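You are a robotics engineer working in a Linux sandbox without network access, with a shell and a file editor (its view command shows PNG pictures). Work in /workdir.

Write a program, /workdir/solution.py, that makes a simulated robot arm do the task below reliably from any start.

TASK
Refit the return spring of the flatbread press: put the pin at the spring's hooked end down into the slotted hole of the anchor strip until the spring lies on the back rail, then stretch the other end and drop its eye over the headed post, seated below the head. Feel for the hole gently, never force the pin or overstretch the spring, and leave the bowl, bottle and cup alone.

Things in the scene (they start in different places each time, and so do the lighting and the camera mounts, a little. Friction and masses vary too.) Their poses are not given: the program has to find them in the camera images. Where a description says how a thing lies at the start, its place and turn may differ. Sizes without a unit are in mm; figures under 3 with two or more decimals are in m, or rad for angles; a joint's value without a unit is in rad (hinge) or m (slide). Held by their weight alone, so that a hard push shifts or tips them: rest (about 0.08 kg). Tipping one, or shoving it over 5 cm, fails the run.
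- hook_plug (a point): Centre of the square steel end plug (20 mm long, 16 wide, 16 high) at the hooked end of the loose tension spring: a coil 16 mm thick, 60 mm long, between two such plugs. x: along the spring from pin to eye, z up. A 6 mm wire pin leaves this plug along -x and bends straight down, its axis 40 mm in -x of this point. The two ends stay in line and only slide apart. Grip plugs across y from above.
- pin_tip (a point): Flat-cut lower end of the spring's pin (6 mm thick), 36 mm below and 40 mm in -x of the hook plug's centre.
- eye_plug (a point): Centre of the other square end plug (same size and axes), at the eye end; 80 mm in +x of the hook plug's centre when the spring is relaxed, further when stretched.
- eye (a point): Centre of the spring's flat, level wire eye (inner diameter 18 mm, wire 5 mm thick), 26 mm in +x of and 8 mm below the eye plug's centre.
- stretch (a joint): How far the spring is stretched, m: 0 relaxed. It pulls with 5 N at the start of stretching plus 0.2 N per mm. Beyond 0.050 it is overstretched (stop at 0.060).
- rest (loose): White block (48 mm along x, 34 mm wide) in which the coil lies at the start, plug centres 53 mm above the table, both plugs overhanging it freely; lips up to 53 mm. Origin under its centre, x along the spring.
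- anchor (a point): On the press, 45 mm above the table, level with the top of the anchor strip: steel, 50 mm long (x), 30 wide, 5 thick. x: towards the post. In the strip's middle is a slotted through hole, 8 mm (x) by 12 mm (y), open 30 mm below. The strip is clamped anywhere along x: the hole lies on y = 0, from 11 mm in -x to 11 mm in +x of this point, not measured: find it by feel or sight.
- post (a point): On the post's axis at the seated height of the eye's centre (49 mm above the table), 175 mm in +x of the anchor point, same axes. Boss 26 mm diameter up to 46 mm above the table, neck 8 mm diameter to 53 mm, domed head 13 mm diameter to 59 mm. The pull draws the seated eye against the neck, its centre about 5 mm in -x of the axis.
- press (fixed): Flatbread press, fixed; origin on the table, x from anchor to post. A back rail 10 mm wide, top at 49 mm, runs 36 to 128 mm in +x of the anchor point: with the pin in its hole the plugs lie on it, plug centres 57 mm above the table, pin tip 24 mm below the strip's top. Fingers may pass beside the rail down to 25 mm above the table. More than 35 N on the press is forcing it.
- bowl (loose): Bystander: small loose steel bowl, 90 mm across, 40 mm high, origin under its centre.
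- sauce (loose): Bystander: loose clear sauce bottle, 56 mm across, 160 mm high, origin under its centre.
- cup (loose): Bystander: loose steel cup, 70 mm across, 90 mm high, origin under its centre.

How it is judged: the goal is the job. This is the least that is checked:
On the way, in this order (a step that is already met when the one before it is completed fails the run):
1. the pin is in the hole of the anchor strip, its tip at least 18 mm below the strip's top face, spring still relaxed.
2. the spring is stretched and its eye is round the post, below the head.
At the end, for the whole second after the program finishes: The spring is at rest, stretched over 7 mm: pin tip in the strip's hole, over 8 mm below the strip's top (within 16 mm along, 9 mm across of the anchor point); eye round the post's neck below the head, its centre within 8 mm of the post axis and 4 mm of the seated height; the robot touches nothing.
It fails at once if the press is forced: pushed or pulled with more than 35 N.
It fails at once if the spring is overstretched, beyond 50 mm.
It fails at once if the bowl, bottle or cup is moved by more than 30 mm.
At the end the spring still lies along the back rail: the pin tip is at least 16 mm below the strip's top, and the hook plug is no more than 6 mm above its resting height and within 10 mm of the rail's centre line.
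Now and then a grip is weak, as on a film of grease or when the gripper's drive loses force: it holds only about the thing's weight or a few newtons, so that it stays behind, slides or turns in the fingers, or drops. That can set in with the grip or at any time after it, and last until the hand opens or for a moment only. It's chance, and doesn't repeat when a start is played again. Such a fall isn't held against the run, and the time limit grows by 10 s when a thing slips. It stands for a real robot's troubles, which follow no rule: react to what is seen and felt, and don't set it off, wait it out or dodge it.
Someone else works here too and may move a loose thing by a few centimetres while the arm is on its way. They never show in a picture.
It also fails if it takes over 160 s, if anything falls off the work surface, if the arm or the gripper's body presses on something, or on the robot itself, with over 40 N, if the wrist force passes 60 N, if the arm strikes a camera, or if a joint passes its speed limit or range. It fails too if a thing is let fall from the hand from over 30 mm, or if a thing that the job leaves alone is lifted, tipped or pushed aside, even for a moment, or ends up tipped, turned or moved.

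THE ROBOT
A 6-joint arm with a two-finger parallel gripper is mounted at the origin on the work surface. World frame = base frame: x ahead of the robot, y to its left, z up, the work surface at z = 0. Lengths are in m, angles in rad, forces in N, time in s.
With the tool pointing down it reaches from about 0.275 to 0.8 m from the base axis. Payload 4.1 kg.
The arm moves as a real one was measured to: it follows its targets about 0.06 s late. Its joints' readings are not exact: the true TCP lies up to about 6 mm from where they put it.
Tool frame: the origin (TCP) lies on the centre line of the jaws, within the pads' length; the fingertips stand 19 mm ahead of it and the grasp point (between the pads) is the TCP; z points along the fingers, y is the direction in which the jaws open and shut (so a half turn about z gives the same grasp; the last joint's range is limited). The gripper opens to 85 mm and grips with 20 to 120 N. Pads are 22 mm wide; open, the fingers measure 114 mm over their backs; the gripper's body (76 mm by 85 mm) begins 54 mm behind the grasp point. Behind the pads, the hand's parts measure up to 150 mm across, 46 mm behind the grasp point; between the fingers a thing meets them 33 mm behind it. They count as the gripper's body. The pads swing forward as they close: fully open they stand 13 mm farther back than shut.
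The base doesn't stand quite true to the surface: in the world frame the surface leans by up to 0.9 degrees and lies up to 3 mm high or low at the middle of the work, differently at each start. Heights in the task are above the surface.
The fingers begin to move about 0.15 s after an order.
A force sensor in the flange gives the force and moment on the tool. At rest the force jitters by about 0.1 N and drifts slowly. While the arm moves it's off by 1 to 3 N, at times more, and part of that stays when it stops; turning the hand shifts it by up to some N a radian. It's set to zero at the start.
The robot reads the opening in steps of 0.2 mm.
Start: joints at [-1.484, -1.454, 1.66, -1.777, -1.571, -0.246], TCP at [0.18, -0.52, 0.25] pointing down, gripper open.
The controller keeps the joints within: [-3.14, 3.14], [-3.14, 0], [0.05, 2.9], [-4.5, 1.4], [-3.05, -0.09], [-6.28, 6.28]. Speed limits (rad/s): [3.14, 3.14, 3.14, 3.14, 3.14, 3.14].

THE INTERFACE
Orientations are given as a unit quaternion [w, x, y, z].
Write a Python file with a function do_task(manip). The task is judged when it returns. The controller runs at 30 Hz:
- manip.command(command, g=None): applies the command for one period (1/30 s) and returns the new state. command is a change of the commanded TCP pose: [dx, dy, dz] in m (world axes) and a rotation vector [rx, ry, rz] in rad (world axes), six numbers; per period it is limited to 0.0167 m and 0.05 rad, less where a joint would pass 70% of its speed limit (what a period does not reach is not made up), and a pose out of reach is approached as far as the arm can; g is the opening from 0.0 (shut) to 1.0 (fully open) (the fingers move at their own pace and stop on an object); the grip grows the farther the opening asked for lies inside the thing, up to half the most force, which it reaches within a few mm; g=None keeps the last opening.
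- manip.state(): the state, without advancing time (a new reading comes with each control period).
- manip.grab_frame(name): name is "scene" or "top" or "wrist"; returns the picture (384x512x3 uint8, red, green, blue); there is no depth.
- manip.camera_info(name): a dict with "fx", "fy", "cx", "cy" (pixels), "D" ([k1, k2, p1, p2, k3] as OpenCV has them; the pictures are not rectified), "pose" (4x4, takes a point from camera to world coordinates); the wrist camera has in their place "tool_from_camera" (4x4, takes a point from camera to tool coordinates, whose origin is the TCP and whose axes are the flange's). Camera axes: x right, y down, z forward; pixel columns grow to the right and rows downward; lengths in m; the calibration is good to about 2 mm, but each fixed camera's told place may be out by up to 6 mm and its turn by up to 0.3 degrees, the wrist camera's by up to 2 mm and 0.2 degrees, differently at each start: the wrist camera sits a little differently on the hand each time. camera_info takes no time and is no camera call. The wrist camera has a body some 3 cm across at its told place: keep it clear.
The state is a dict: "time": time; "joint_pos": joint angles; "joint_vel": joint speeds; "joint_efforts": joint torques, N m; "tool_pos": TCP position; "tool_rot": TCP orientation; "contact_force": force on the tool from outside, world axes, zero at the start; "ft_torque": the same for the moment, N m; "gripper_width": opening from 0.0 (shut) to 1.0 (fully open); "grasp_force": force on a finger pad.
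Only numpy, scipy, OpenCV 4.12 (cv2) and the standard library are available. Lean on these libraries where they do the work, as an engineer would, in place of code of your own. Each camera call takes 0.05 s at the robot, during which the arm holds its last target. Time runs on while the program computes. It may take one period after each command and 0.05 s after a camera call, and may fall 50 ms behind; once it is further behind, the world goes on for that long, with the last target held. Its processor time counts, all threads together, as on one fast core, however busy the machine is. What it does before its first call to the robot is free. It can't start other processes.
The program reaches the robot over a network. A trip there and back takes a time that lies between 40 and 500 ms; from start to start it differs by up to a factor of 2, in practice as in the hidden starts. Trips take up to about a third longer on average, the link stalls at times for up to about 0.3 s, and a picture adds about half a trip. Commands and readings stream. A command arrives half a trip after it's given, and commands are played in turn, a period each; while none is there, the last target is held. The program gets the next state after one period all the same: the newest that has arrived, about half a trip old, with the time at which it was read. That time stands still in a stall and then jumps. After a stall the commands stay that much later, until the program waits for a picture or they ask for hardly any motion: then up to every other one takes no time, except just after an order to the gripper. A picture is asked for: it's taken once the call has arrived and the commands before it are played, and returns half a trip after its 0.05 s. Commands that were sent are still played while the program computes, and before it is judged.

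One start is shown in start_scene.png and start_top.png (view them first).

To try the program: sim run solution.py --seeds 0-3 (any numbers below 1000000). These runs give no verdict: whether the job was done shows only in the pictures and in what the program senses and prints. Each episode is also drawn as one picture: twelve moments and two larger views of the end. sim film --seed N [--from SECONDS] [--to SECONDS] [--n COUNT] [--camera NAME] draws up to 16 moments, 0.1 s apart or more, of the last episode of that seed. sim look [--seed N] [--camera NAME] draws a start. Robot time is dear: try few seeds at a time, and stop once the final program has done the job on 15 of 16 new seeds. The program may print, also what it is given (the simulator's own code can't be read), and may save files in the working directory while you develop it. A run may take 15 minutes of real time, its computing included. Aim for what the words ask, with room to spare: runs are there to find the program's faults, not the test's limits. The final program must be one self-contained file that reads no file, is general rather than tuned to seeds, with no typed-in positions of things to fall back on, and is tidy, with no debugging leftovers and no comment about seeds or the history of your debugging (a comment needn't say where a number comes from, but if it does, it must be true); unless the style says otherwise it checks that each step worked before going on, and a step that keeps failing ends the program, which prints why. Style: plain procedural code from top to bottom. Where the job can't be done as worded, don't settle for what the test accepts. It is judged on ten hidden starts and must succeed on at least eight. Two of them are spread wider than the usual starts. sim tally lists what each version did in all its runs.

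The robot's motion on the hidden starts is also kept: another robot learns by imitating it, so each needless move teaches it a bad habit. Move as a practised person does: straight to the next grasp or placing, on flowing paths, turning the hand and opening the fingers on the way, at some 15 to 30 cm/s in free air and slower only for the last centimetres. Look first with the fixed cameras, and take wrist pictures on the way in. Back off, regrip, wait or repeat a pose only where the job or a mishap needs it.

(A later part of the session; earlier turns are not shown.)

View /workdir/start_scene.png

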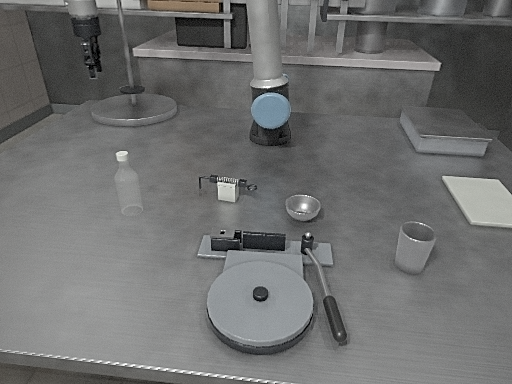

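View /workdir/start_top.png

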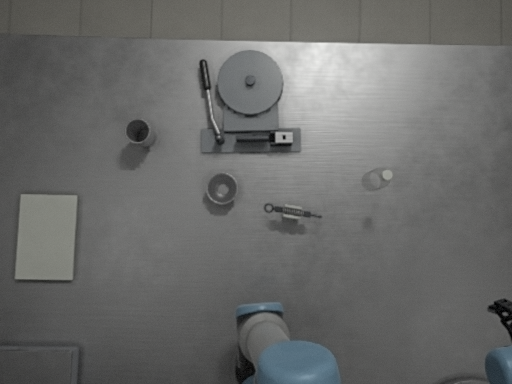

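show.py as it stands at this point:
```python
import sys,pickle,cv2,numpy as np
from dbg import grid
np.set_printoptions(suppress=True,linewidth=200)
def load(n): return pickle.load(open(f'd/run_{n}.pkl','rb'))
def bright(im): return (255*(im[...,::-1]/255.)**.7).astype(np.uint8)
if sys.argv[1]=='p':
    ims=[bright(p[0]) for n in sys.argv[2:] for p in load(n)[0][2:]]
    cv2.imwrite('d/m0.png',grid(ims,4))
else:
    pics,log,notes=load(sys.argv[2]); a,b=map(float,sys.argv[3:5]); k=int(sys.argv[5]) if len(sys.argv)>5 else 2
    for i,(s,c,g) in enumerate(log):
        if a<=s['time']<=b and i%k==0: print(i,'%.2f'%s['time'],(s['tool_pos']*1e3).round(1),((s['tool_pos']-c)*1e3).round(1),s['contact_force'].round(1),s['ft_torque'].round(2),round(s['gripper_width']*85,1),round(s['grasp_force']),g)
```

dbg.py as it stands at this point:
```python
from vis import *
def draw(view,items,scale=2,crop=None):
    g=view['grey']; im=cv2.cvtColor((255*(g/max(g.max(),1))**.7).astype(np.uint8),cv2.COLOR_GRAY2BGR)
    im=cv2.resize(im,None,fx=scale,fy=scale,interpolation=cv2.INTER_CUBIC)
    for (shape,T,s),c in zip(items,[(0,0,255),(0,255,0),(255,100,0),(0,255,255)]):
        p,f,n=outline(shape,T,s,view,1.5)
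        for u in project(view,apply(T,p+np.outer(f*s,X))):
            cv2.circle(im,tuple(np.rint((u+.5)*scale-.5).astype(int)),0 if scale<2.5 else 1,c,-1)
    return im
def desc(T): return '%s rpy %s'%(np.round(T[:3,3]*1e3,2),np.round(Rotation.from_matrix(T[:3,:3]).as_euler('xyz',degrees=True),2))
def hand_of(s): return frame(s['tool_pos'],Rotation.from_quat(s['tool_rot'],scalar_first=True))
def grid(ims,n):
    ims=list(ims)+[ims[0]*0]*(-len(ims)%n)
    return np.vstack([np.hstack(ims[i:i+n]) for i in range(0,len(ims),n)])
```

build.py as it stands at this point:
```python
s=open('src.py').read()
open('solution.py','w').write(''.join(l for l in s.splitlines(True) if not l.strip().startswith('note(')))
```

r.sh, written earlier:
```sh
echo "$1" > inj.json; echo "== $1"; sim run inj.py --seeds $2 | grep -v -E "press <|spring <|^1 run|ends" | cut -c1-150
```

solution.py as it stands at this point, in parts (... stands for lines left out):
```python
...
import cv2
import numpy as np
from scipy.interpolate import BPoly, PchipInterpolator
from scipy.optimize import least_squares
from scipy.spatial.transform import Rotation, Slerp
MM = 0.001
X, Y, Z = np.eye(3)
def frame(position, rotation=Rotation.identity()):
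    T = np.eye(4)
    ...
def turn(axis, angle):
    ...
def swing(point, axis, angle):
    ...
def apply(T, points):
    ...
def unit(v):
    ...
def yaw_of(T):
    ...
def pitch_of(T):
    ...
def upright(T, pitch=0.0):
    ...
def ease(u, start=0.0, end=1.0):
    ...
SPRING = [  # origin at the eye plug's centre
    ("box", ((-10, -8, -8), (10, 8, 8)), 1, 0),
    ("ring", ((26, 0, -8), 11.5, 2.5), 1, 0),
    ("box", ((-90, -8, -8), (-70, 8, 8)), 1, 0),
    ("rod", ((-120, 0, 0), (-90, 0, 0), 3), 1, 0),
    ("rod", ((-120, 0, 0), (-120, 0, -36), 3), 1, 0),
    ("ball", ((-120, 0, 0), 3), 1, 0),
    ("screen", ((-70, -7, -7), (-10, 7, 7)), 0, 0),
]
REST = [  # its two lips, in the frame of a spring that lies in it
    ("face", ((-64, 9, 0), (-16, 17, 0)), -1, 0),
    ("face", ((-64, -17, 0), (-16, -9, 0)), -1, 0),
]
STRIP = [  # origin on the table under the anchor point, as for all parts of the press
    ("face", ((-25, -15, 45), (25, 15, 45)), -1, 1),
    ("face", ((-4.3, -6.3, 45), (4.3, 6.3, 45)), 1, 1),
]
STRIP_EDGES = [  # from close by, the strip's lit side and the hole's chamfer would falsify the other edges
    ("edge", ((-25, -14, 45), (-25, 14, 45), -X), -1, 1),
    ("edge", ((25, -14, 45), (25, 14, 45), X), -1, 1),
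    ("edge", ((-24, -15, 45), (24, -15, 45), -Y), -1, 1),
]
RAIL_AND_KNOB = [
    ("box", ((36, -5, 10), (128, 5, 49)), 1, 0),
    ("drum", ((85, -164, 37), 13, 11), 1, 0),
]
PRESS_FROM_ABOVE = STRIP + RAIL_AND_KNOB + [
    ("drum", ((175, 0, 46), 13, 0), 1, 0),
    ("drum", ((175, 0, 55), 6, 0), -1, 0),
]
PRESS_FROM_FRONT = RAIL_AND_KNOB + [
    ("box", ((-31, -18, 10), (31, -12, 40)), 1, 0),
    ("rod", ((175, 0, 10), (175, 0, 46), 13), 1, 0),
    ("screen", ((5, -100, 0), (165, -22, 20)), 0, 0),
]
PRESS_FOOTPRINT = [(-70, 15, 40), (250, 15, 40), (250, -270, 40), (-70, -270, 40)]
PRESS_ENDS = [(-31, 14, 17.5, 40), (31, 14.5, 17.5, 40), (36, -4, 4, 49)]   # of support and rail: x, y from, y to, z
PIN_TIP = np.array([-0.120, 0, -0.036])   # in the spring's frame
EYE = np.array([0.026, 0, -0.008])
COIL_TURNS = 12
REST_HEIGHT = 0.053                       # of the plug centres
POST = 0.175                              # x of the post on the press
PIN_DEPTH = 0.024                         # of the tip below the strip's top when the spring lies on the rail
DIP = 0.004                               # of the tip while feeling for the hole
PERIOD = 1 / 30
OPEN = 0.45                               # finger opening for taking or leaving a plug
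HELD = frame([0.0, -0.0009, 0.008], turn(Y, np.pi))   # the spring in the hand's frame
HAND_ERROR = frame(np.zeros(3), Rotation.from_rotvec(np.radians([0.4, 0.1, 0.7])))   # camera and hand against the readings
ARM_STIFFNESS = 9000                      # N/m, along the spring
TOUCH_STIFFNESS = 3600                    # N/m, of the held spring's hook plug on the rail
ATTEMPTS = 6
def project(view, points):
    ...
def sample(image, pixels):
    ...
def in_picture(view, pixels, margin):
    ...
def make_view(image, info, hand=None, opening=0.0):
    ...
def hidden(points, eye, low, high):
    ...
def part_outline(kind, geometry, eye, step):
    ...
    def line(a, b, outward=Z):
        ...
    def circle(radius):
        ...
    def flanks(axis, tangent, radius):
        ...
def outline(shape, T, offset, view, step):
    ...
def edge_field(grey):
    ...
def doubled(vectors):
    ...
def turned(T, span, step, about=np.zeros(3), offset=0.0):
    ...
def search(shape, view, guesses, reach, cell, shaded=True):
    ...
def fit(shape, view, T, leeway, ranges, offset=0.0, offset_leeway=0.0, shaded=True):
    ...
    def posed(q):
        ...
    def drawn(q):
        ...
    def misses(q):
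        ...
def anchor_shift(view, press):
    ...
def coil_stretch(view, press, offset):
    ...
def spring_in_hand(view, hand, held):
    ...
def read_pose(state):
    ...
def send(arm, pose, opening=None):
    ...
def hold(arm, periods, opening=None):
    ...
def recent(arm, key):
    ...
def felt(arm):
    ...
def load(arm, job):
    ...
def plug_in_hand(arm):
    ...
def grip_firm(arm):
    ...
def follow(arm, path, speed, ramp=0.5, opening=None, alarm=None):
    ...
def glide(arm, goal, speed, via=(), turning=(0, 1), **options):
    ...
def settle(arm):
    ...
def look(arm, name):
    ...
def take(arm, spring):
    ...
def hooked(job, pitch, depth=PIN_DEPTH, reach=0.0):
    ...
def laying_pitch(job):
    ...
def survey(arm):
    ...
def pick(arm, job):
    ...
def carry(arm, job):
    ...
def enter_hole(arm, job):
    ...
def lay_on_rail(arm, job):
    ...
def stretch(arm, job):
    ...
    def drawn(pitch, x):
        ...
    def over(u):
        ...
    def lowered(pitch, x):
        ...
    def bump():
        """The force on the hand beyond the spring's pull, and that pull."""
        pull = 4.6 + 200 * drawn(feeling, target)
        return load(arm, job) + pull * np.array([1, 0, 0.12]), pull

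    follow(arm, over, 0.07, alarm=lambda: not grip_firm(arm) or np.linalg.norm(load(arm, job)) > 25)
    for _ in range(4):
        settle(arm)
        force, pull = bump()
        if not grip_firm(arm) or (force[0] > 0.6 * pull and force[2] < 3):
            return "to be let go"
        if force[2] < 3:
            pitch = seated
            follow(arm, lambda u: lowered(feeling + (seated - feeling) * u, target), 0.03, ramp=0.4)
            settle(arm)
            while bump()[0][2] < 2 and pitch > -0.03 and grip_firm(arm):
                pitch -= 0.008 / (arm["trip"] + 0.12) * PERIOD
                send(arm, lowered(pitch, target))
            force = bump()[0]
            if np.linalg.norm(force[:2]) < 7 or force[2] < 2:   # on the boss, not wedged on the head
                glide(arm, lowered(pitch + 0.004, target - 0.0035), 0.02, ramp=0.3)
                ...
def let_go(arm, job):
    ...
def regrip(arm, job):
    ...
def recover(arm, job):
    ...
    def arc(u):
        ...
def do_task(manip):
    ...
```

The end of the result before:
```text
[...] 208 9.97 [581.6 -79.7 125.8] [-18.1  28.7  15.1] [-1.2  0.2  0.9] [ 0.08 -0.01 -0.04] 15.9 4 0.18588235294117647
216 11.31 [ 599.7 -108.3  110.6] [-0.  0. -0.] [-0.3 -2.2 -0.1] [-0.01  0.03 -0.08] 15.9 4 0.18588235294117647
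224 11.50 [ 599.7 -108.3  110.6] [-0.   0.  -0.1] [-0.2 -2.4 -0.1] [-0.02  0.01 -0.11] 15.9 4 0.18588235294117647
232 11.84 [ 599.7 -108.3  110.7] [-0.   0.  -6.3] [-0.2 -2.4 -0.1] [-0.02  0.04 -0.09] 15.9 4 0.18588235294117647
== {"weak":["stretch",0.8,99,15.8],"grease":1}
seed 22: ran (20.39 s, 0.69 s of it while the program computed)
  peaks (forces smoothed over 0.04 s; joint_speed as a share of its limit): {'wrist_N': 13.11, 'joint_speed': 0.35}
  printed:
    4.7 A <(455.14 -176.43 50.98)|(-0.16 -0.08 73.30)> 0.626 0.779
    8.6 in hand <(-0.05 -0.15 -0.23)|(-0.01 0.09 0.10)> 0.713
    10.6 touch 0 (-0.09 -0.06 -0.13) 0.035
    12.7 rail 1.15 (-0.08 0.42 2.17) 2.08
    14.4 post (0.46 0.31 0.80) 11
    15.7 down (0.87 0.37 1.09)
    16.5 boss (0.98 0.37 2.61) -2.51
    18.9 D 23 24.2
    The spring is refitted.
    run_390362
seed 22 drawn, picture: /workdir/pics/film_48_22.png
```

```bash
cd /workdir; python show.py p 388551; python show.py l 390362 13 17.5 6;  sim film --seed 23 --from 9 --to 23 --n 16
```

View /workdir/d/m0.png

```text
306 13.12 [521.3 -68.4  63.3] [ 0.2  0.3 -9.6] [-1.4  1.4  5.8] [-0.21  0.17 -0.05] 14.6 62 None
312 13.35 [521.2 -68.6  65.5] [  1.4 -12.4 -10.4] [-0.4  0.2  0.6] [-0.31 -0.09  0.03] 14.6 61 None
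318 13.53 [521.  -69.1  71.7] [  2.6 -26.7  -5.5] [-0.5 -0.4 -1.8] [-0.18 -0.02  0.01] 14.6 61 0.18588235294117647
324 13.73 [520.  -59.1  75.7] [  2.2 -21.8   2.8] [ 0.4 -6.5 -3.3] [-1.93 -0.24  0.03] 14.6 60 0.18588235294117647
330 13.94 [518.8 -47.1  76.9] [  0.9 -10.1   6.8] [ 0.7 -9.1 -3.4] [-2.56 -0.35  0.05] 14.6 60 0.18588235294117647
336 14.16 [517.9 -38.4  74.2] [ 0.1 -1.4  4.2] [ 0.3 -9.7 -2. ] [-2.81 -0.28  0.03] 15.7 6 0.18588235294117647
342 14.30 [517.9 -38.1  71. ] [ 0.1 -1.   1. ] [ 0.7 -9.9 -2.4] [-2.81 -0.33  0.03] 15.7 6 0.18588235294117647
348 14.56 [517.9 -38.1  70.1] [ 0.1 -1.   0.1] [  0.5 -10.3  -1.9] [-2.79 -0.32  0.02] 15.7 6 0.18588235294117647
354 14.74 [517.9 -38.1  70.1] [ 0.1 -1.2  1.4] [  0.6 -10.3  -2. ] [-2.76 -0.3   0.04] 15.7 6 0.18588235294117647
360 14.94 [517.9 -38.1  70.1] [ 0.1 -1.5  4.2] [  0.5 -10.2  -2. ] [-2.79 -0.31  0.01] 15.7 6 0.18588235294117647
366 15.13 [517.9 -38.   69.2] [ 0.2 -1.7  5.6] [ 0.9 -8.9 -0.5] [-2.54 -0.32  0.03] 15.9 6 0.18588235294117647
372 15.32 [518.1 -37.2  66.7] [ 0.3 -0.9  3.5] [ 2.  -4.9 -0.9] [-1.44 -0.61 -0.06] 15.9 6 0.18588235294117647
378 15.52 [517.8 -37.3  64.1] [ 0.1 -1.   0.9] [ 0.5 -9.5 -1.8] [-2.61 -0.31  0.04] 15.9 5 0.18588235294117647
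384 15.73 [517.8 -37.3  63.3] [ 0.1 -1.   0.3] [ 0.4 -9.9 -1.7] [-2.61 -0.3   0.03] 15.9 5 0.18588235294117647
390 15.93 [517.8 -37.3  63.3] [ 0.1 -1.1  0.8] [  0.6 -10.   -1.7] [-2.62 -0.3   0.04] 15.9 5 0.18588235294117647
396 16.13 [517.9 -37.3  63.2] [ 0.1 -1.1  1.2] [  0.5 -10.   -1.7] [-2.6  -0.32  0.03] 15.9 5 0.18588235294117647
402 16.35 [517.8 -37.2  62.6] [ 0.1 -1.1  1.2] [ 0.8 -9.9 -1.7] [-2.61 -0.3   0.04] 15.9 5 0.18588235294117647
408 16.55 [517.9 -37.2  62.3] [ 0.2 -1.2  1.3] [-0.2 -9.5  2.4] [-2.49 -0.04  0.01] 15.9 6 0.18588235294117647
414 16.73 [518.1 -37.2  62.2] [0.2 0.7 0.9] [-1.1 -8.7  7. ] [-2.36  0.15 -0.03] 15.9 6 0.18588235294117647
420 16.92 [518.3 -37.2  62. ] [0.2 2.5 0.3] [-1.4 -7.6 10.5] [-2.13  0.29 -0.04] 15.9 7 0.18588235294117647
426 17.12 [518.4 -38.4  62. ] [0.3 1.3 0.4] [ 0.2 -7.7  6.2] [-2.13 -0.16 -0.02] 15.9 7 0.45
432 17.35 [518.5 -39.6  62.1] [0.4 0.1 0.3] [0.2 2.7 5.8] [ 0.57 -0.2  -0.04] 15.9 7 None
picture: /workdir/pics/part_0_23.png
```

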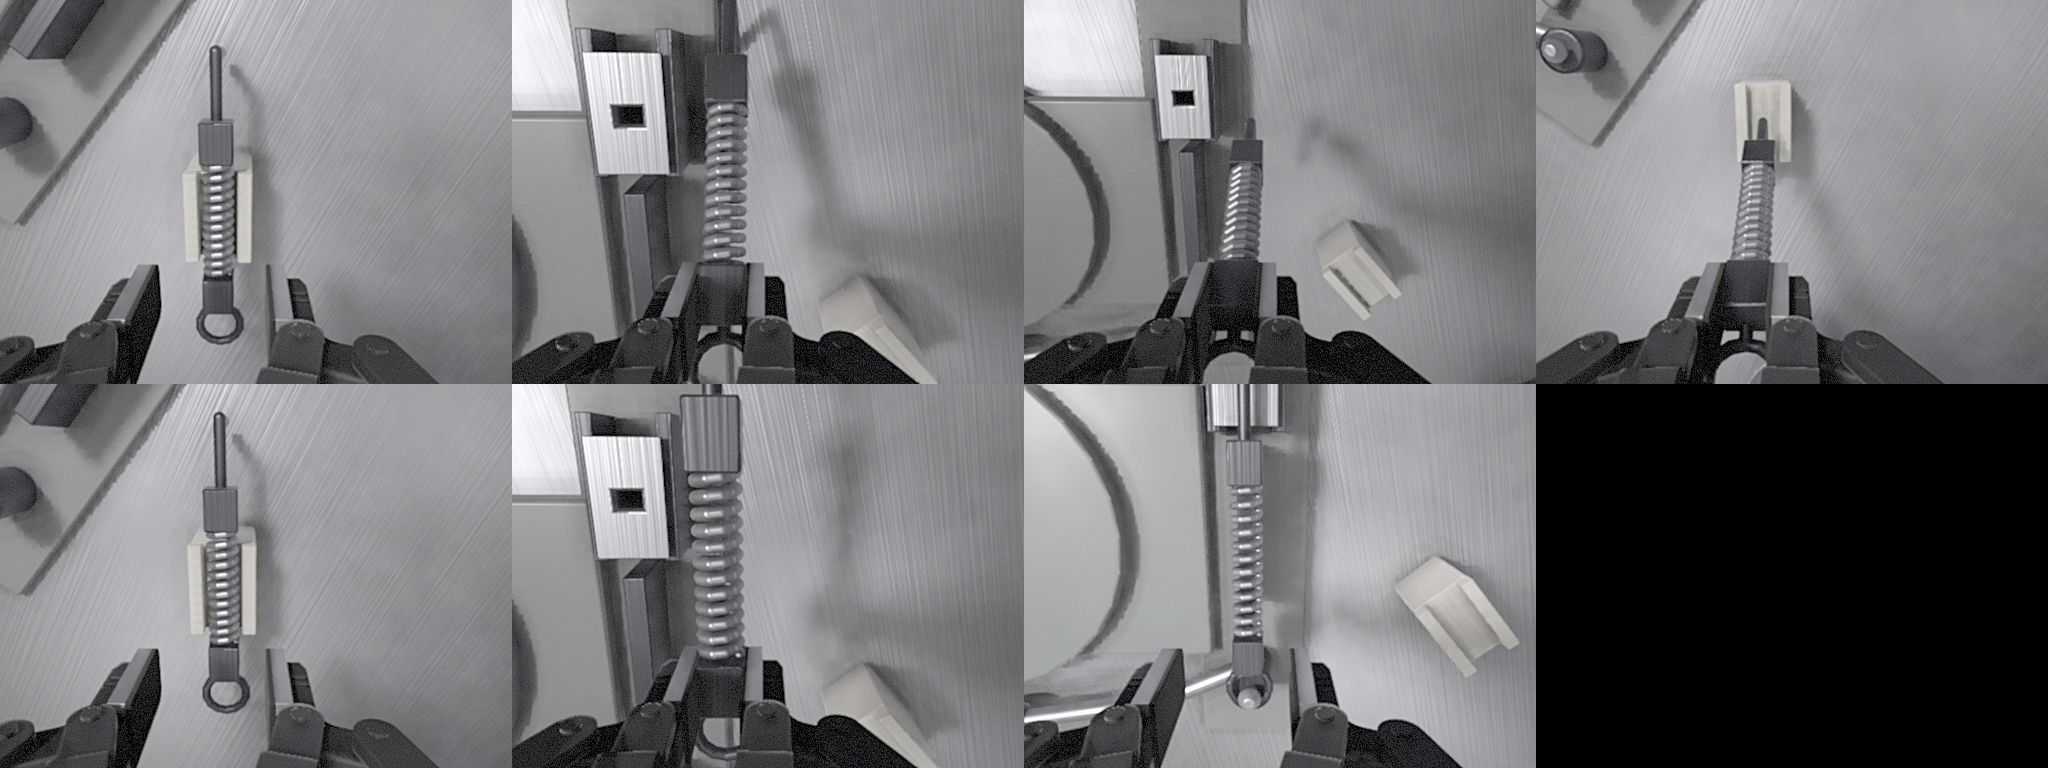

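```bash
cd /workdir; sed -i 's/lowered(pitch + 0.004, target/lowered(pitch + 0.006, target/' src.py
sh r.sh '{"weak":["carry",0.8,0.35,15.85],"grease":1}' 24; sh r.sh '{"weak":["stretch",0.7,0.6,32]}' 25; sh r.sh '{"weak":["enter_hole",0.1,99,15.8],"grease":1}' 26;  sh r.sh '{"weak":["lay_on_rail",0.0,99,15.83],"grease":1}' 27
```

```text
== {"weak":["carry",0.8,0.35,15.85],"grease":1}
seed 24: ran (42.58 s, 1.0 s of it while the program computed)
  peaks (forces smoothed over 0.04 s; joint_speed as a share of its limit): {'wrist_N': 20.08, 'joint_speed': 0.27}
  printed:
    6.7 A <(563.48 209.72 54.56)|(-0.27 -0.24 89.27)> 0.591 0.725
    Setback: the spring is loose in the hand.
    13.7 in hand <(1.94 -1.16 -2.65)|(-0.24 -43.78 0.16)> 0.76
    17.4 rest <(10.54 -13.16 0.00)|(0.00 0.00 -4.00)> 0.332
    23.9 A <(565.84 207.19 53.94)|(-0.24 -1.21 89.75)> 0.741 0.754
    28.9 in hand <(-0.65 -1.11 0.03)|(0.01 0.07 -0.02)> 0.622
    31.1 touch 0 (-0.54 -0.23 -0.06) 0.035
    33.8 rail 1.33 (-0.10 0.48 2.03) 2.07
    35.8 post (-0.38 -0.55 0.55) 10.5
    37.3 down (-0.01 -0.56 0.44)
    38.3 boss (-0.21 -0.05 2.04) -2.11
    41.0 D 21 21.7
    The spring is refitted.
    run_371373
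seed 24 drawn, picture: /workdir/pics/film_49_24.png
== {"weak":["stretch",0.7,0.6,32]}
seed 25: ran (36.3 s, 1.17 s of it while the program computed)
  peaks (forces smoothed over 0.04 s; joint_speed as a share of its limit): {'wrist_N': 44.44, 'joint_speed': 0.29}
  printed:
    6.6 A <(503.77 235.60 51.41)|(-0.15 -0.15 92.22)> 0.67 0.807
    12.0 in hand <(0.04 -0.87 0.08)|(-0.06 -0.02 -0.13)> 0.759
    14.4 touch 0 (0.01 0.53 0.13) 0.035
    17.1 rail 1.14 (0.09 0.58 2.27) 2.2
    18.5 post (5.29 0.65 -0.13) 13
    20.8 down (-4.56 2.04 26.38)
    20.8 boss (-4.56 2.04 26.38) 0
    23.5 D 24 33.9
    Setback: the spring is slack on the press.
    23.8 R <(99.83 37.40 67.17)|(0.68 -5.31 17.29)> 0.327 0.467
    29.1 D 44 33.9
    Setback: the spring is slack on the press.
    29.4 R <(99.60 37.38 67.36)|(0.82 -5.21 17.30)> 0.319 0.512
    34.7 D 34 33.9
    The spring is refitted.
    run_397663
seed 25 drawn, picture: /workdir/pics/film_50_25.png
== {"weak":["enter_hole",0.1,99,15.8],"grease":1}
seed 26: ran (44.05 s, 0.97 s of it while the program computed)
  peaks (forces smoothed over 0.04 s; joint_speed as a share of its limit): {'wrist_N': 20.5, 'joint_speed': 0.37}
  printed:
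    5.6 A <(459.28 -113.23 51.02)|(-0.15 -0.20 68.87)> 0.752 0.769
    10.3 in hand <(-0.27 -0.32 -0.15)|(-0.05 -0.00 -0.08)> 0.802
    Setback: the spring is loose in the hand.
    15.2 in hand <(1.29 0.86 0.01)|(-0.00 0.00 -0.03)> 0.172
    19.0 rest <(0.00 0.00 0.00)|(0.00 0.00 0.00)> 0.403
    25.4 A <(459.44 -114.56 50.07)|(-0.11 -0.64 68.87)> 0.785 0.801
    30.3 in hand <(-0.55 -0.43 0.30)|(-0.06 -0.05 -0.13)> 0.723
    32.5 touch 0 (0.18 0.02 0.21) 0.0522
    35.4 rail 2.13 (0.36 0.09 2.03) 2.22
    37.3 post (0.60 -0.57 -0.18) 9.23
    38.8 down (0.40 -0.59 0.10)
    39.7 boss (0.69 -0.09 2.23) -2.15
    42.5 D 16 15.6
    The spring is refitted.
    run_415733
seed 26 drawn, picture: /workdir/pics/film_51_26.png
== {"weak":["lay_on_rail",0.0,99,15.83],"grease":1}
seed 27: ran (31.57 s, 1.15 s of it while the program computed)
  peaks (forces smoothed over 0.04 s; joint_speed as a share of its limit): {'wrist_N': 13.99, 'joint_speed': 0.29}
  printed:
    5.5 A <(452.72 -127.43 51.68)|(-0.18 -0.28 97.06)> 0.73 0.932
    10.0 in hand <(-0.36 0.19 -0.29)|(-0.02 0.03 0.11)> 0.773
    12.3 touch 0 (-0.13 0.00 -0.38) 0.0746
    15.7 rail 3.76 (0.50 0.15 0.80) 2.09
    17.8 D 0 13.5
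    Setback: the spring is slack on the press.
    18.1 R <(128.42 1.31 56.49)|(-1.81 0.30 -0.81)> 0.438 0.638
    23.4 rail -0.0652 (0.95 0.36 2.09) 1.95
    25.1 post (0.83 -0.18 0.19) 8.81
    26.5 down (0.26 0.25 0.63)
    27.4 boss (0.33 0.87 2.60) -1.82
    30.0 D 14 13.5
    The spring is refitted.
    run_375224
seed 27 drawn, picture: /workdir/pics/film_52_27.png
```

```bash
cd /workdir; python show.py p 397663 371373; python show.py l 397663 17 22 4 | cut -c1-130;  python show.py l 397663 24 28 8| cut -c1-130; python show.py l 371373 8.5 22 10| cut -c1-130
```

View /workdir/d/m0.png

```text
392 17.02 [ 500.4 -119.4   67.4] [-0.  -0.1  2.1] [-0.4  0.5  0.9] [-0.08  0.06 -0.01] 14.6 61 None
396 17.18 [ 500.5 -119.5   67.1] [ 0.1 -0.1  1.8] [-1.2  1.   5.8] [ 0.01  0.26 -0.04] 14.6 61 None
400 17.29 [ 500.7 -119.5   67. ] [ 0.3  0.  -0.1] [-1.6  1.2 10. ] [ 0.14  0.43 -0.04] 14.6 62 None
404 17.43 [ 500.9 -119.6   66.9] [ 0.6  0.6 -4.8] [-2.5  1.9 15.2] [ 0.26  0.61 -0.03] 14.6 63 None
408 17.57 [ 501.1 -119.7   66.8] [ 0.6 -2.4 -9.3] [-3.   2.  20.7] [ 0.43  0.79 -0.03] 14.6 63 None
412 17.69 [ 501.3 -119.8   66.7] [  0.2 -11.1 -11.1] [-3.5  2.6 24.7] [ 0.54  0.88 -0.03] 14.6 64 None
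416 17.84 [ 501.2 -119.8   67. ] [ -0.1 -14.6 -11.2] [ 1.5 -0.3  9.3] [-0.35 -0.43  0.01] 14.6 62 0.3764705882352941
420 17.97 [ 500.4 -119.7   68.6] [ -1.  -14.4  -9.5] [-0.5  0.7 -0.4] [-0.09 -0.04 -0.  ] 14.6 61 0.3764705882352941
424 18.11 [ 500.2 -120.1   73.6] [ -1.2 -14.8  -4.5] [-0.8 -0.5 -1.1] [-0.27 -0.01 -0.  ] 14.6 60 0.3764705882352941
428 18.23 [ 500.6 -115.7   76.7] [ -0.8 -10.5  -1.5] [-0.7 -5.4 -2.8] [-1.71  0.08  0.02] 14.6 60 0.3764705882352941
432 18.37 [ 501.2 -107.4   78. ] [-0.2 -2.2 -0.1] [-0.3 -6.6 -2.7] [-1.96  0.05  0.04] 14.6 60 0.0
436 18.51 [ 501.3 -105.9   78.1] [-0.1 -0.6 -0. ] [-1.7 -6.9 -2.1] [-1.91  0.22 -0.05] 15.9 7 None
440 18.62 [ 501.2 -105.9   78.1] [ -2.1 -27.8   5.5] [-2.1 -6.8 -1.2] [-1.99  0.4  -0.04] 31.5 3 None
444 18.73 [ 501.2 -105.9   78.1] [ -2.1 -27.9   6.6] [-2.2 -6.8 -1.1] [-2.    0.43 -0.06] 32.0 3 None
448 18.82 [ 501.2 -106.    78.2] [ -2.1 -28.1   8.5] [-2.2 -6.9 -1.5] [-2.01  0.43 -0.05] 32.0 3 None
452 19.02 [ 501.2 -105.9   78.1] [ -2.1 -28.3  10.4] [-2.2 -7.  -1.3] [-2.02  0.41 -0.07] 32.0 3 None
456 19.17 [502.1 -93.2  75.4] [ -1.2 -15.7   9.1] [  3.  -19.5 -15.8] [-7.12 -1.05 -0.42] 18.0 55 None
460 19.27 [502.7 -90.8  75.3] [ -0.6 -13.4   9.3] [ -2.4 -19.6   5.9] [-5.39  0.6  -0.67] 17.0 70 None
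464 19.43 [503.2 -91.   74.3] [ -0.1 -13.5   8.4] [ -2.6 -17.6  15. ] [-4.57  0.57 -0.39] 17.0 71 None
468 19.56 [503.7 -91.   73.3] [  0.4 -13.6   7.4] [ -9.4 -14.3  38. ] [-3.68  2.64 -0.25] 16.9 72 None
472 19.70 [504.2 -90.8  71.8] [  0.8 -13.4   5.9] [ -4.6 -15.3  35.1] [-4.02  1.33 -0.24] 16.2 71 None
476 19.83 [503.8 -90.7  70.5] [  0.5 -13.3   4.5] [ -5.4 -16.   31.3] [-4.23  1.56 -0.19] 15.4 70 None
480 19.97 [503.7 -90.7  70.1] [  0.4 -13.2   4.1] [ -3.4 -16.9  23.6] [-4.49  0.97 -0.18] 15.1 70 None
484 20.10 [503.7 -90.7  70.1] [  0.4 -13.2   4.2] [ -3.5 -17.   23.6] [-4.47  0.99 -0.19] 15.1 70 None
488 20.24 [503.7 -90.7  70.1] [  0.4 -13.2   4.1] [ -3.5 -16.8  23.6] [-4.47  0.98 -0.17] 15.1 70 None
492 20.33 [503.7 -90.7  70.1] [  0.4 -13.2   4.1] [ -3.3 -17.   23.5] [-4.48  0.97 -0.2 ] 15.1 70 None
496 20.49 [503.7 -90.7  70.1] [  0.4 -13.2   4.2] [ -3.4 -16.8  23.6] [-4.46  0.97 -0.18] 15.1 70 None
500 20.63 [503.7 -90.7  70.1] [  0.4 -13.2   4.2] [ -3.4 -17.1  23.5] [-4.47  0.98 -0.18] 15.1 70 None
504 20.77 [503.7 -90.7  70.1] [  0.4 -13.2   4.1] [ -3.2 -16.9  23.4] [-4.46  0.97 -0.18] 15.1 70 None
508 20.88 [503.7 -90.7  70.1] [  0.4 -13.2   4.1] [ -3.4 -16.9  23.6] [-4.47  0.98 -0.19] 15.1 70 None
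512 21.04 [503.7 -90.7  70.1] [  0.5 -12.1   3.9] [ -3.3 -17.   23.7] [-4.48  0.98 -0.19] 15.1 70 None
516 21.13 [503.7 -90.7  70.1] [  0.6 -10.3   3.4] [ -3.1 -17.   23.6] [-4.46  0.99 -0.19] 15.1 70 None
520 21.28 [503.7 -90.7  70.1] [ 0.7 -9.6  3.2] [ -3.3 -17.2  23.6] [-4.47  0.97 -0.18] 15.1 70 None
524 21.44 [503.7 -90.7  70.1] [ 0.7 -9.6  3.2] [ -3.3 -17.   23.5] [-4.44  0.97 -0.17] 15.1 70 0.45
528 21.51 [503.7 -90.8  70.1] [ 0.6 -9.7  3.2] [ -3.  -15.9  22.9] [-4.21  0.88 -0.18] 15.1 70 0.45
532 21.66 [503.6 -91.3  70.2] [  0.5 -10.2   3.2] [-1.1 -6.7 19.8] [-1.82  0.32 -0.19] 15.1 70 None
536 21.84 [503.1 -92.9  70.2] [  0.  -11.7  -0.9] [-2.6 -6.1 16.4] [-1.56  0.66 -0.17] 15.1 70 None
540 21.98 [503.1 -93.1  70.3] [  0.1 -10.8 -14.9] [-2.  -6.6 16.2] [-1.68  0.61 -0.16] 15.1 70 None
568 24.05 [ 500.9 -123.6  145.7] [ 2.4 -9.7  4.1] [-0.3  0.3  0. ] [-0.01 -0.03  0.01] 38.3 0 None
576 24.28 [ 501.  -123.6  145.7] [16.4 -4.7 15.4] [-0.1  0.4 -0.1] [ 0.   -0.02 -0.  ] 38.3 0 None
584 24.57 [ 499.4 -124.1  144.7] [26.  -1.3 28.9] [0.3 0.1 0.4] [ 0.03 -0.04  0.  ] 38.3 0 None
592 24.85 [ 486.4 -128.7  134.9] [22.1 -2.6 47.3] [-1.  -0.3 -0.4] [-0.14  0.08  0.  ] 38.3 0 None
600 25.09 [ 476.1 -132.4  123.3] [12.6 -6.1 47.5] [-0.1  0.7  0.4] [-0.1  -0.02 -0.  ] 38.3 0 None
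608 25.38 [ 464.9 -136.5   97.4] [  1.4 -10.2  21.7] [-1.4 -0.5 -0. ] [-0.2  -0.06  0.  ] 38.3 0 0.0
616 25.62 [ 462.7 -137.1   79.2] [ -0.8 -10.8   3.5] [-0.3  0.  -0. ] [-0.16 -0.04  0.01] 38.3 0 0.0
624 25.90 [ 462.8 -137.1   77.8] [ -0.8 -10.8   2.1] [-0.1  0.4  0.3] [-0.14 -0.05  0.  ] 33.6 0 0.0
632 26.17 [ 462.8 -137.1   77.8] [ -0.8 -10.8   2.1] [-0.1  0.2  0.2] [-0.17 -0.04 -0.01] 0.0 0 0.0
640 26.45 [ 462.8 -137.1   77.8] [ -0.8 -10.8   2.1] [-0.1  0.   0.5] [-0.16 -0.06 -0.  ] 0.0 0 0.0
648 26.72 [ 462.8 -137.1   77.8] [ -0.8 -10.8   2.1] [-0.2  0.1  0.4] [-0.18 -0.04 -0.  ] 0.0 0 0.45
656 26.95 [ 462.8 -137.2   77.8] [ -0.8 -10.8   2.1] [-0.1  0.2  0.5] [-0.15 -0.04 -0.01] 0.0 0 0.45
664 27.20 [ 462.8 -137.1   77.8] [ -0.7 -10.8   0.9] [-0.1  0.3  0.5] [-0.15 -0.04 -0.  ] 0.0 0 None
672 27.42 [ 462.8 -137.1   77.8] [ -3.6 -11.8 -22.9] [-0.1  0.2  0.6] [-0.15 -0.04 -0.02] 28.2 0 None
680 27.71 [ 462.8 -137.1   77.8] [-15.4 -16.  -47.4] [-0.2  0.3  0.2] [-0.17 -0.04  0.01] 38.3 0 None
170 8.74 [562.6 209.7  62.6] [-0. -0.  0.] [-1.9  1.3  0.6] [ 0.12  0.38 -0.02] 18.8 1 0.0
180 9.08 [562.7 209.7  62.7] [  0.1   0.2 -13.5] [0.3 0.7 1.7] [-0.03 -0.04 -0.02] 14.6 62 None
190 9.47 [562.7 209.7  62.8] [  9.4  44.2 -60.2] [0.5 0.9 0.9] [-0.01 -0.11  0.01] 14.6 61 None
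200 9.79 [562.  208.6  85.4] [ 25.5 122.9 -43.3] [-0.9  1.  -2.5] [ 0.2  -0.04  0.01] 14.6 61 0.1864705882352941
210 10.11 [551.1 155.1 124.8] [ 31.4 149.3  -0.9] [ 0.8  1.5 -2.1] [ 0.07 -0.03 -0.01] 14.6 61 None
220 10.47 [533.   69.1 128.5] [ 28.9 137.5  11. ] [-0.6  0.6 -2.2] [-0.12  0.13 -0.04] 15.9 3 None
230 10.74 [520.7   9.8 126.2] [17.6 82.8  9.7] [0.9 5.3 3.6] [ 0.5  -0.12  0.01] 14.6 62 None
240 11.14 [503.5 -72.  116.9] [0.3 1.1 0.4] [-0.2 -0.4  4.4] [-0.28  0.06  0.01] 14.6 62 None
250 11.38 [503.2 -73.3 116.7] [ 0.1 -0.2 -1. ] [-0.1  0.1  2.5] [-0.45  0.04 -0.01] 14.6 62 None
260 11.78 [503.3 -73.2 116.7] [  0.1  -0.2 -23.3] [-0.2  0.1  2.4] [-0.47  0.04 -0.  ] 14.6 62 None
270 12.14 [503.  -73.  119.6] [ -0.2   0.1 -57.9] [-0.2  0.7 -2.5] [ 0.05 -0.02  0.02] 14.6 61 None
280 12.43 [503.  -73.  142.8] [ -0.1   0.1 -54.1] [-1.1  0.4 -2.4] [ 0.03 -0.02  0.01] 14.6 61 None
290 13.79 [503.  -73.  197.4] [-0.1 -0.1 -0.1] [-0.1  0.6 -1.9] [ 0.04 -0.03  0.03] 14.6 61 None
300 14.07 [503.1 -73.  197.4] [ -2.8 -13.1  -0.1] [-0.   0.6 -1.8] [ 0.06 -0.01  0.01] 14.6 61 None
310 14.48 [503.2 -72.1 197.4] [-11.7 -55.1  -0.2] [ 0.   0.3 -1.8] [-0.01  0.    0.01] 14.6 61 None
320 14.82 [507.3 -52.8 197.4] [-17.9 -84.6  -0.2] [ 0.1  0.4 -1.2] [-0.   -0.01 -0.  ] 14.6 61 None
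330 15.11 [515.5 -14.1 197.4] [-20.  -94.7  -0.1] [ 0.5  0.8 -1.6] [ 0.08 -0.01 -0.02] 14.6 61 None
340 15.45 [526.   35.9 197.4] [-19.7 -93.4  -0.2] [ 0.7  1.1 -2.1] [ 0.05 -0.01  0.01] 14.6 61 None
350 15.83 [537.7  91.9 197.4] [-18.1 -85.6  -0.2] [ 0.4  0.8 -0.3] [ 0.06 -0.02  0.02] 14.6 61 None
360 16.16 [546.9 135.8 197.3] [-15.1 -71.2  -0.2] [-0.5 -1.9 -2.3] [-0.26  0.04  0.02] 14.6 61 None
370 16.48 [556.5 181.  197.4] [ -6.1 -28.7  -0.2] [ 0.3 -0.1 -1.5] [ 0.1  -0.04  0.  ] 14.6 61 None
380 17.71 [562.5 209.7 197.4] [ 0.   6.4 -0.6] [ 0.2  0.6 -1.6] [ 0.07 -0.02  0.01] 14.6 61 None
390 18.02 [562.5 209.6 197.4] [ 0.4 39.3  0.2] [ 0.1  0.9 -1.6] [ 0.08 -0.02  0.01] 14.6 61 None
400 18.30 [562.4 202.6 197.8] [ 0.8 69.7 12.3] [ 0.5  1.6 -2.3] [ 0.14 -0.03  0.  ] 14.6 61 None
410 18.67 [562.  165.2 196.3] [ 0.6 55.  41. ] [-0.1  1.1 -0.9] [ 0.05 -0.01 -0.01] 14.6 61 None
420 19.02 [561.5 127.9 181.9] [ 0.3 20.2 46.1] [-0.5  0.6 -1.4] [ 0.01 -0.02  0.02] 14.6 61 None
430 19.38 [561.2 108.8 149.3] [-0.1  0.8 14.3] [-0.   0.9 -2.2] [ 0.04 -0.01  0.01] 14.6 61 None
440 19.68 [561.1 107.6 135.6] [ -0.3 -12.    2.2] [ 0.3  0.7 -1.8] [ 0.07 -0.01 -0.02] 14.6 61 None
450 19.94 [561.2 107.8 134.9] [ -0.6 -38.6   9.7] [-0.1  0.5 -1.5] [ 0.03 -0.01  0.  ] 14.6 61 None
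460 20.35 [561.4 121.6 132.9] [ -0.7 -50.5  22.8] [ 0.1  0.1 -1.7] [ 0.02 -0.02  0.01] 14.6 61 None
470 20.71 [561.7 150.  123.4] [ -0.6 -43.4  34. ] [ 0.7  0.8 -1.1] [ 0.06 -0.01  0.  ] 14.6 61 None
480 21.02 [562.7 173.9 109.4] [  0.1 -33.3  40.8] [-0.2  1.4  9.9] [-0.52  0.06 -0.01] 14.6 63 None
490 21.30 [562.9 191.7  92.4] [  0.3 -18.3  29.4] [0.3 1.7 7.6] [-0.58 -0.03  0.  ] 14.6 64 None
500 21.65 [563.2 201.9  78.3] [ 0.7 -8.1 15.3] [-1.2 -2.7 13.5] [-1.41  0.43 -0.08] 14.6 64 0.45
```

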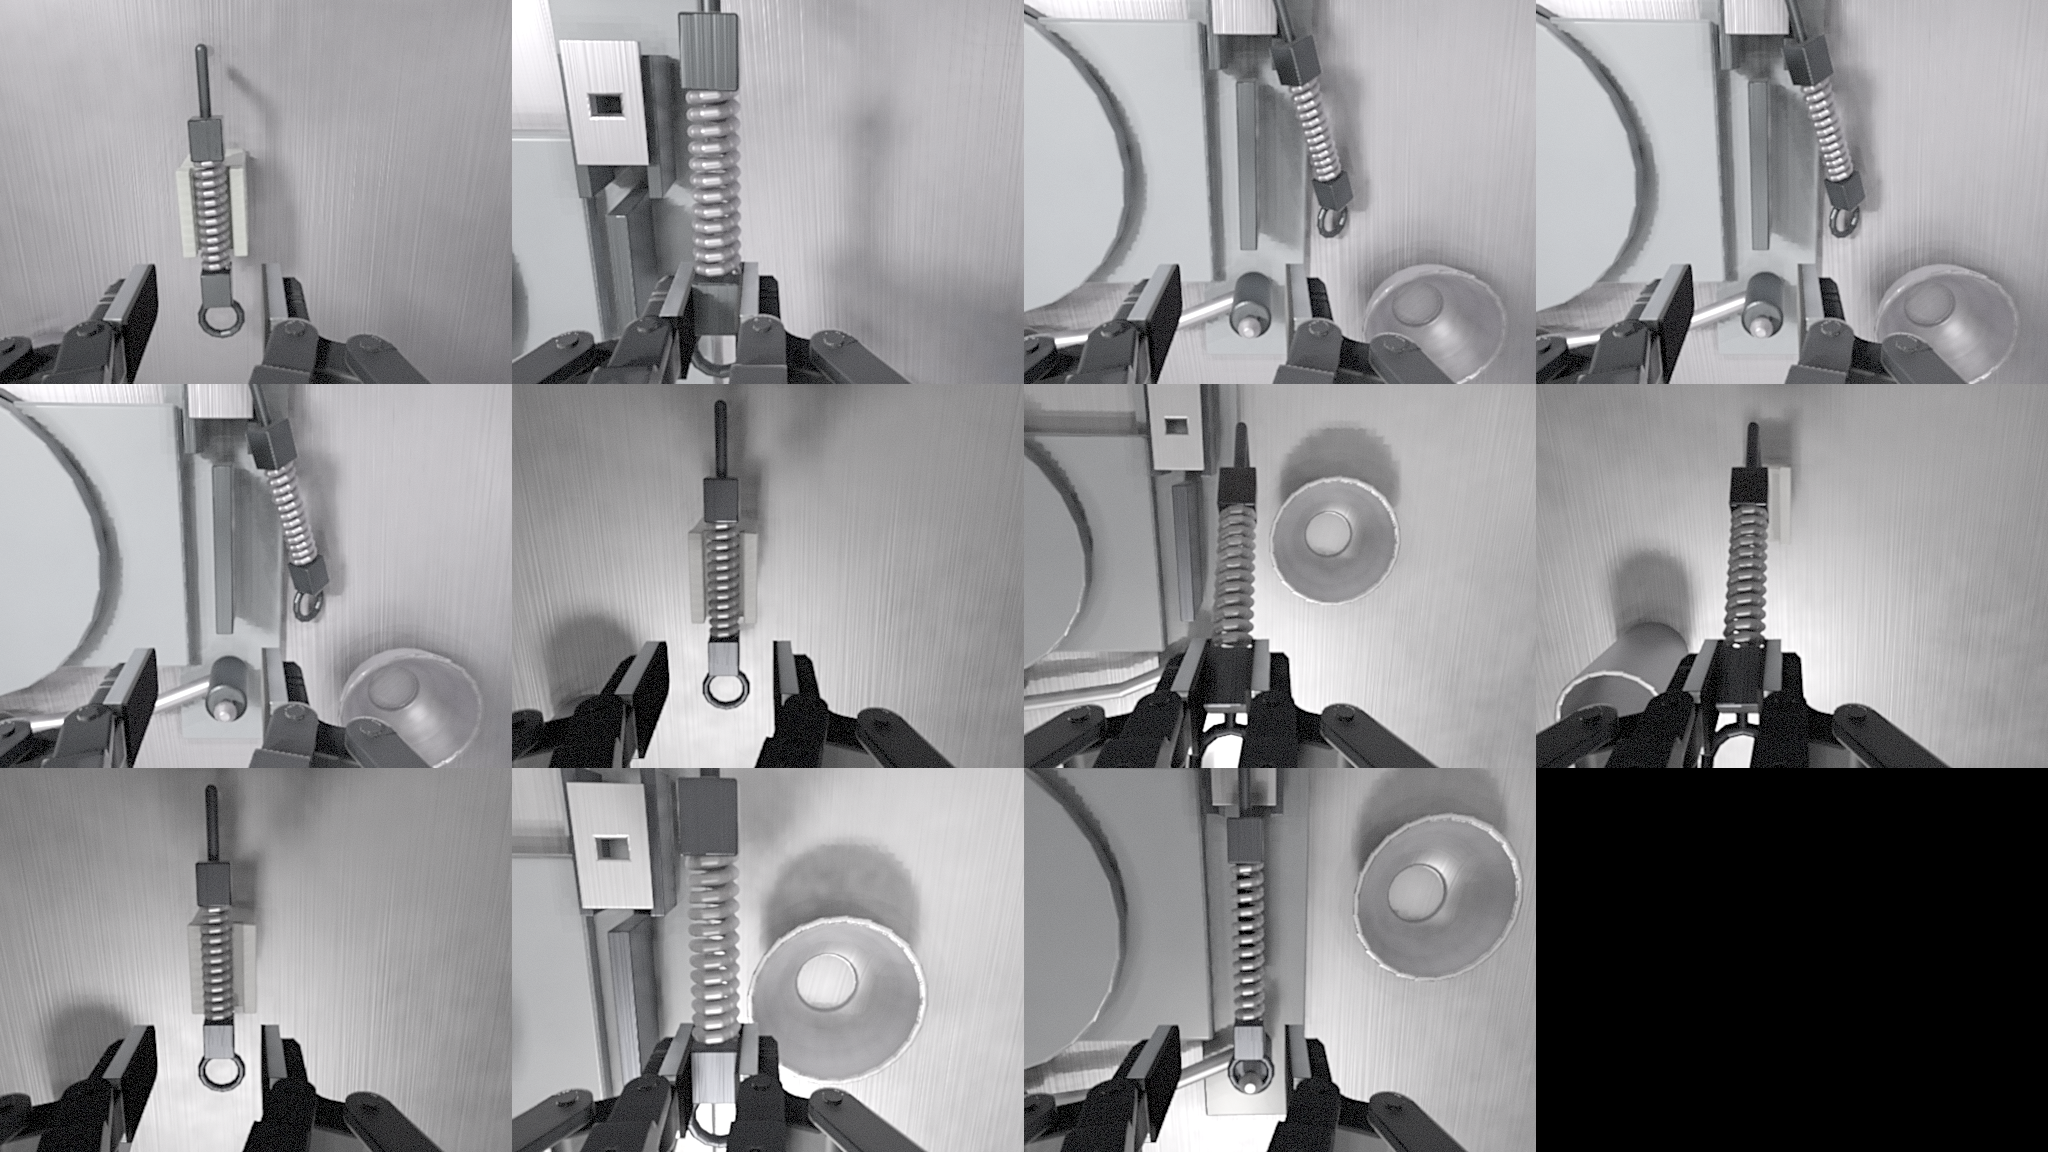

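```bash
cd /workdir; cat > t14.py <<'E'
from solution import *
import pickle,glob,os
from dbg import grid,draw
def cs(view, press, offset):
    x, y = np.meshgrid(offset + np.arange(0.054, 0.108, 0.00025), np.arange(-0.005, 0.0051, 0.001))
    rows = np.log(sample(view["grey"], project(view, apply(press, np.dstack([x, y, np.full_like(x, 0.063)])))) + 12)
    rows = (rows - rows.mean(axis=1, keepdims=True)) * np.hanning(rows.shape[1])
    stretches = np.arange(-0.004, 0.045, 0.001)
    waves = np.exp(2j * np.pi * np.outer(x[0], COIL_TURNS / (0.060 + stretches)))
    p=np.sqrt(np.mean(np.abs(rows @ waves) ** 2, axis=0))/rows.shape[1]*4
    return stretches[p.argmax()]*1e3,p.max()
for f in sorted(glob.glob('d/run_*.pkl'),key=os.path.getmtime):
    pics,log,notes=pickle.load(open(f,'rb')); N={a[0]:a[1:] for _,a in notes}; I={a[0]:i for i,a in notes}
    if 'D' not in N or 'ends' not in N: continue
    p=pics[-1]; v=make_view(p[0],p[2],read_pose(p[1]),p[1]['gripper_width'])
    L=[s for s,_,_ in log[I['rail']-8:I['rail']+22]]; fz=np.array([s['contact_force'][2] for s in L]); k=fz.argmax()
    df=L[k]['contact_force']-L[0]['contact_force']; dt=L[k]['ft_torque']-L[0]['ft_torque']; P=N['C press'][0][:3,:3]
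    df,dt=P.T@df,P.T@dt
    print(f[6:12],'h %.1f'%N['C press'][1],'dF %.1f'%df[2],'lever %.0f'%((dt[1]+.26*df[0])/df[2]*1e3),'coil %.0f %.3f'%cs(v,N['C press'][0],N['C press'][1]/1e3),'want %.0f'%N['D'][1])
E
python build.py; python t14.py
```

```text
392176 h -7.7 dF 6.2 lever 33 coil 30 0.806 want 31
414923 h 4.7 dF 3.4 lever 108 coil 17 0.527 want 18
394362 h 8.3 dF 2.4 lever 84 coil 14 0.754 want 15
396723 h 0.5 dF 1.6 lever 108 coil 21 0.727 want 22
408861 h 3.2 dF 2.2 lever 37 coil 19 0.541 want 20
384453 h -3.0 dF 3.3 lever 58 coil 24 0.937 want 26
414385 h 1.8 dF 6.1 lever 67 coil 21 0.543 want 21
422721 h -9.3 dF 2.5 lever 31 coil 30 0.691 want 32
377597 h 2.5 dF 2.6 lever 77 coil 19 0.555 want 20
399249 h -4.2 dF 2.3 lever 65 coil 26 0.506 want 27
388172 h -6.2 dF 12.8 lever -16 coil 29 0.756 want 29
403699 h 10.2 dF 6.9 lever 44 coil 12 0.530 want 13
376115 h -2.2 dF 7.7 lever 62 coil 24 0.587 want 25
430751 h 2.2 dF 6.6 lever 62 coil 19 0.595 want 21
388551 h 3.5 dF 6.0 lever 90 coil 19 0.485 want 19
390362 h -1.2 dF 7.0 lever 79 coil 23 0.759 want 24
371373 h 1.3 dF 7.0 lever 64 coil 21 0.944 want 22
397663 h -10.9 dF 26.0 lever 0 coil 31 0.008 want 34
415733 h 7.4 dF 5.5 lever 86 coil 15 0.674 want 16
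375224 h 9.5 dF 6.2 lever 60 coil 14 0.507 want 14
```

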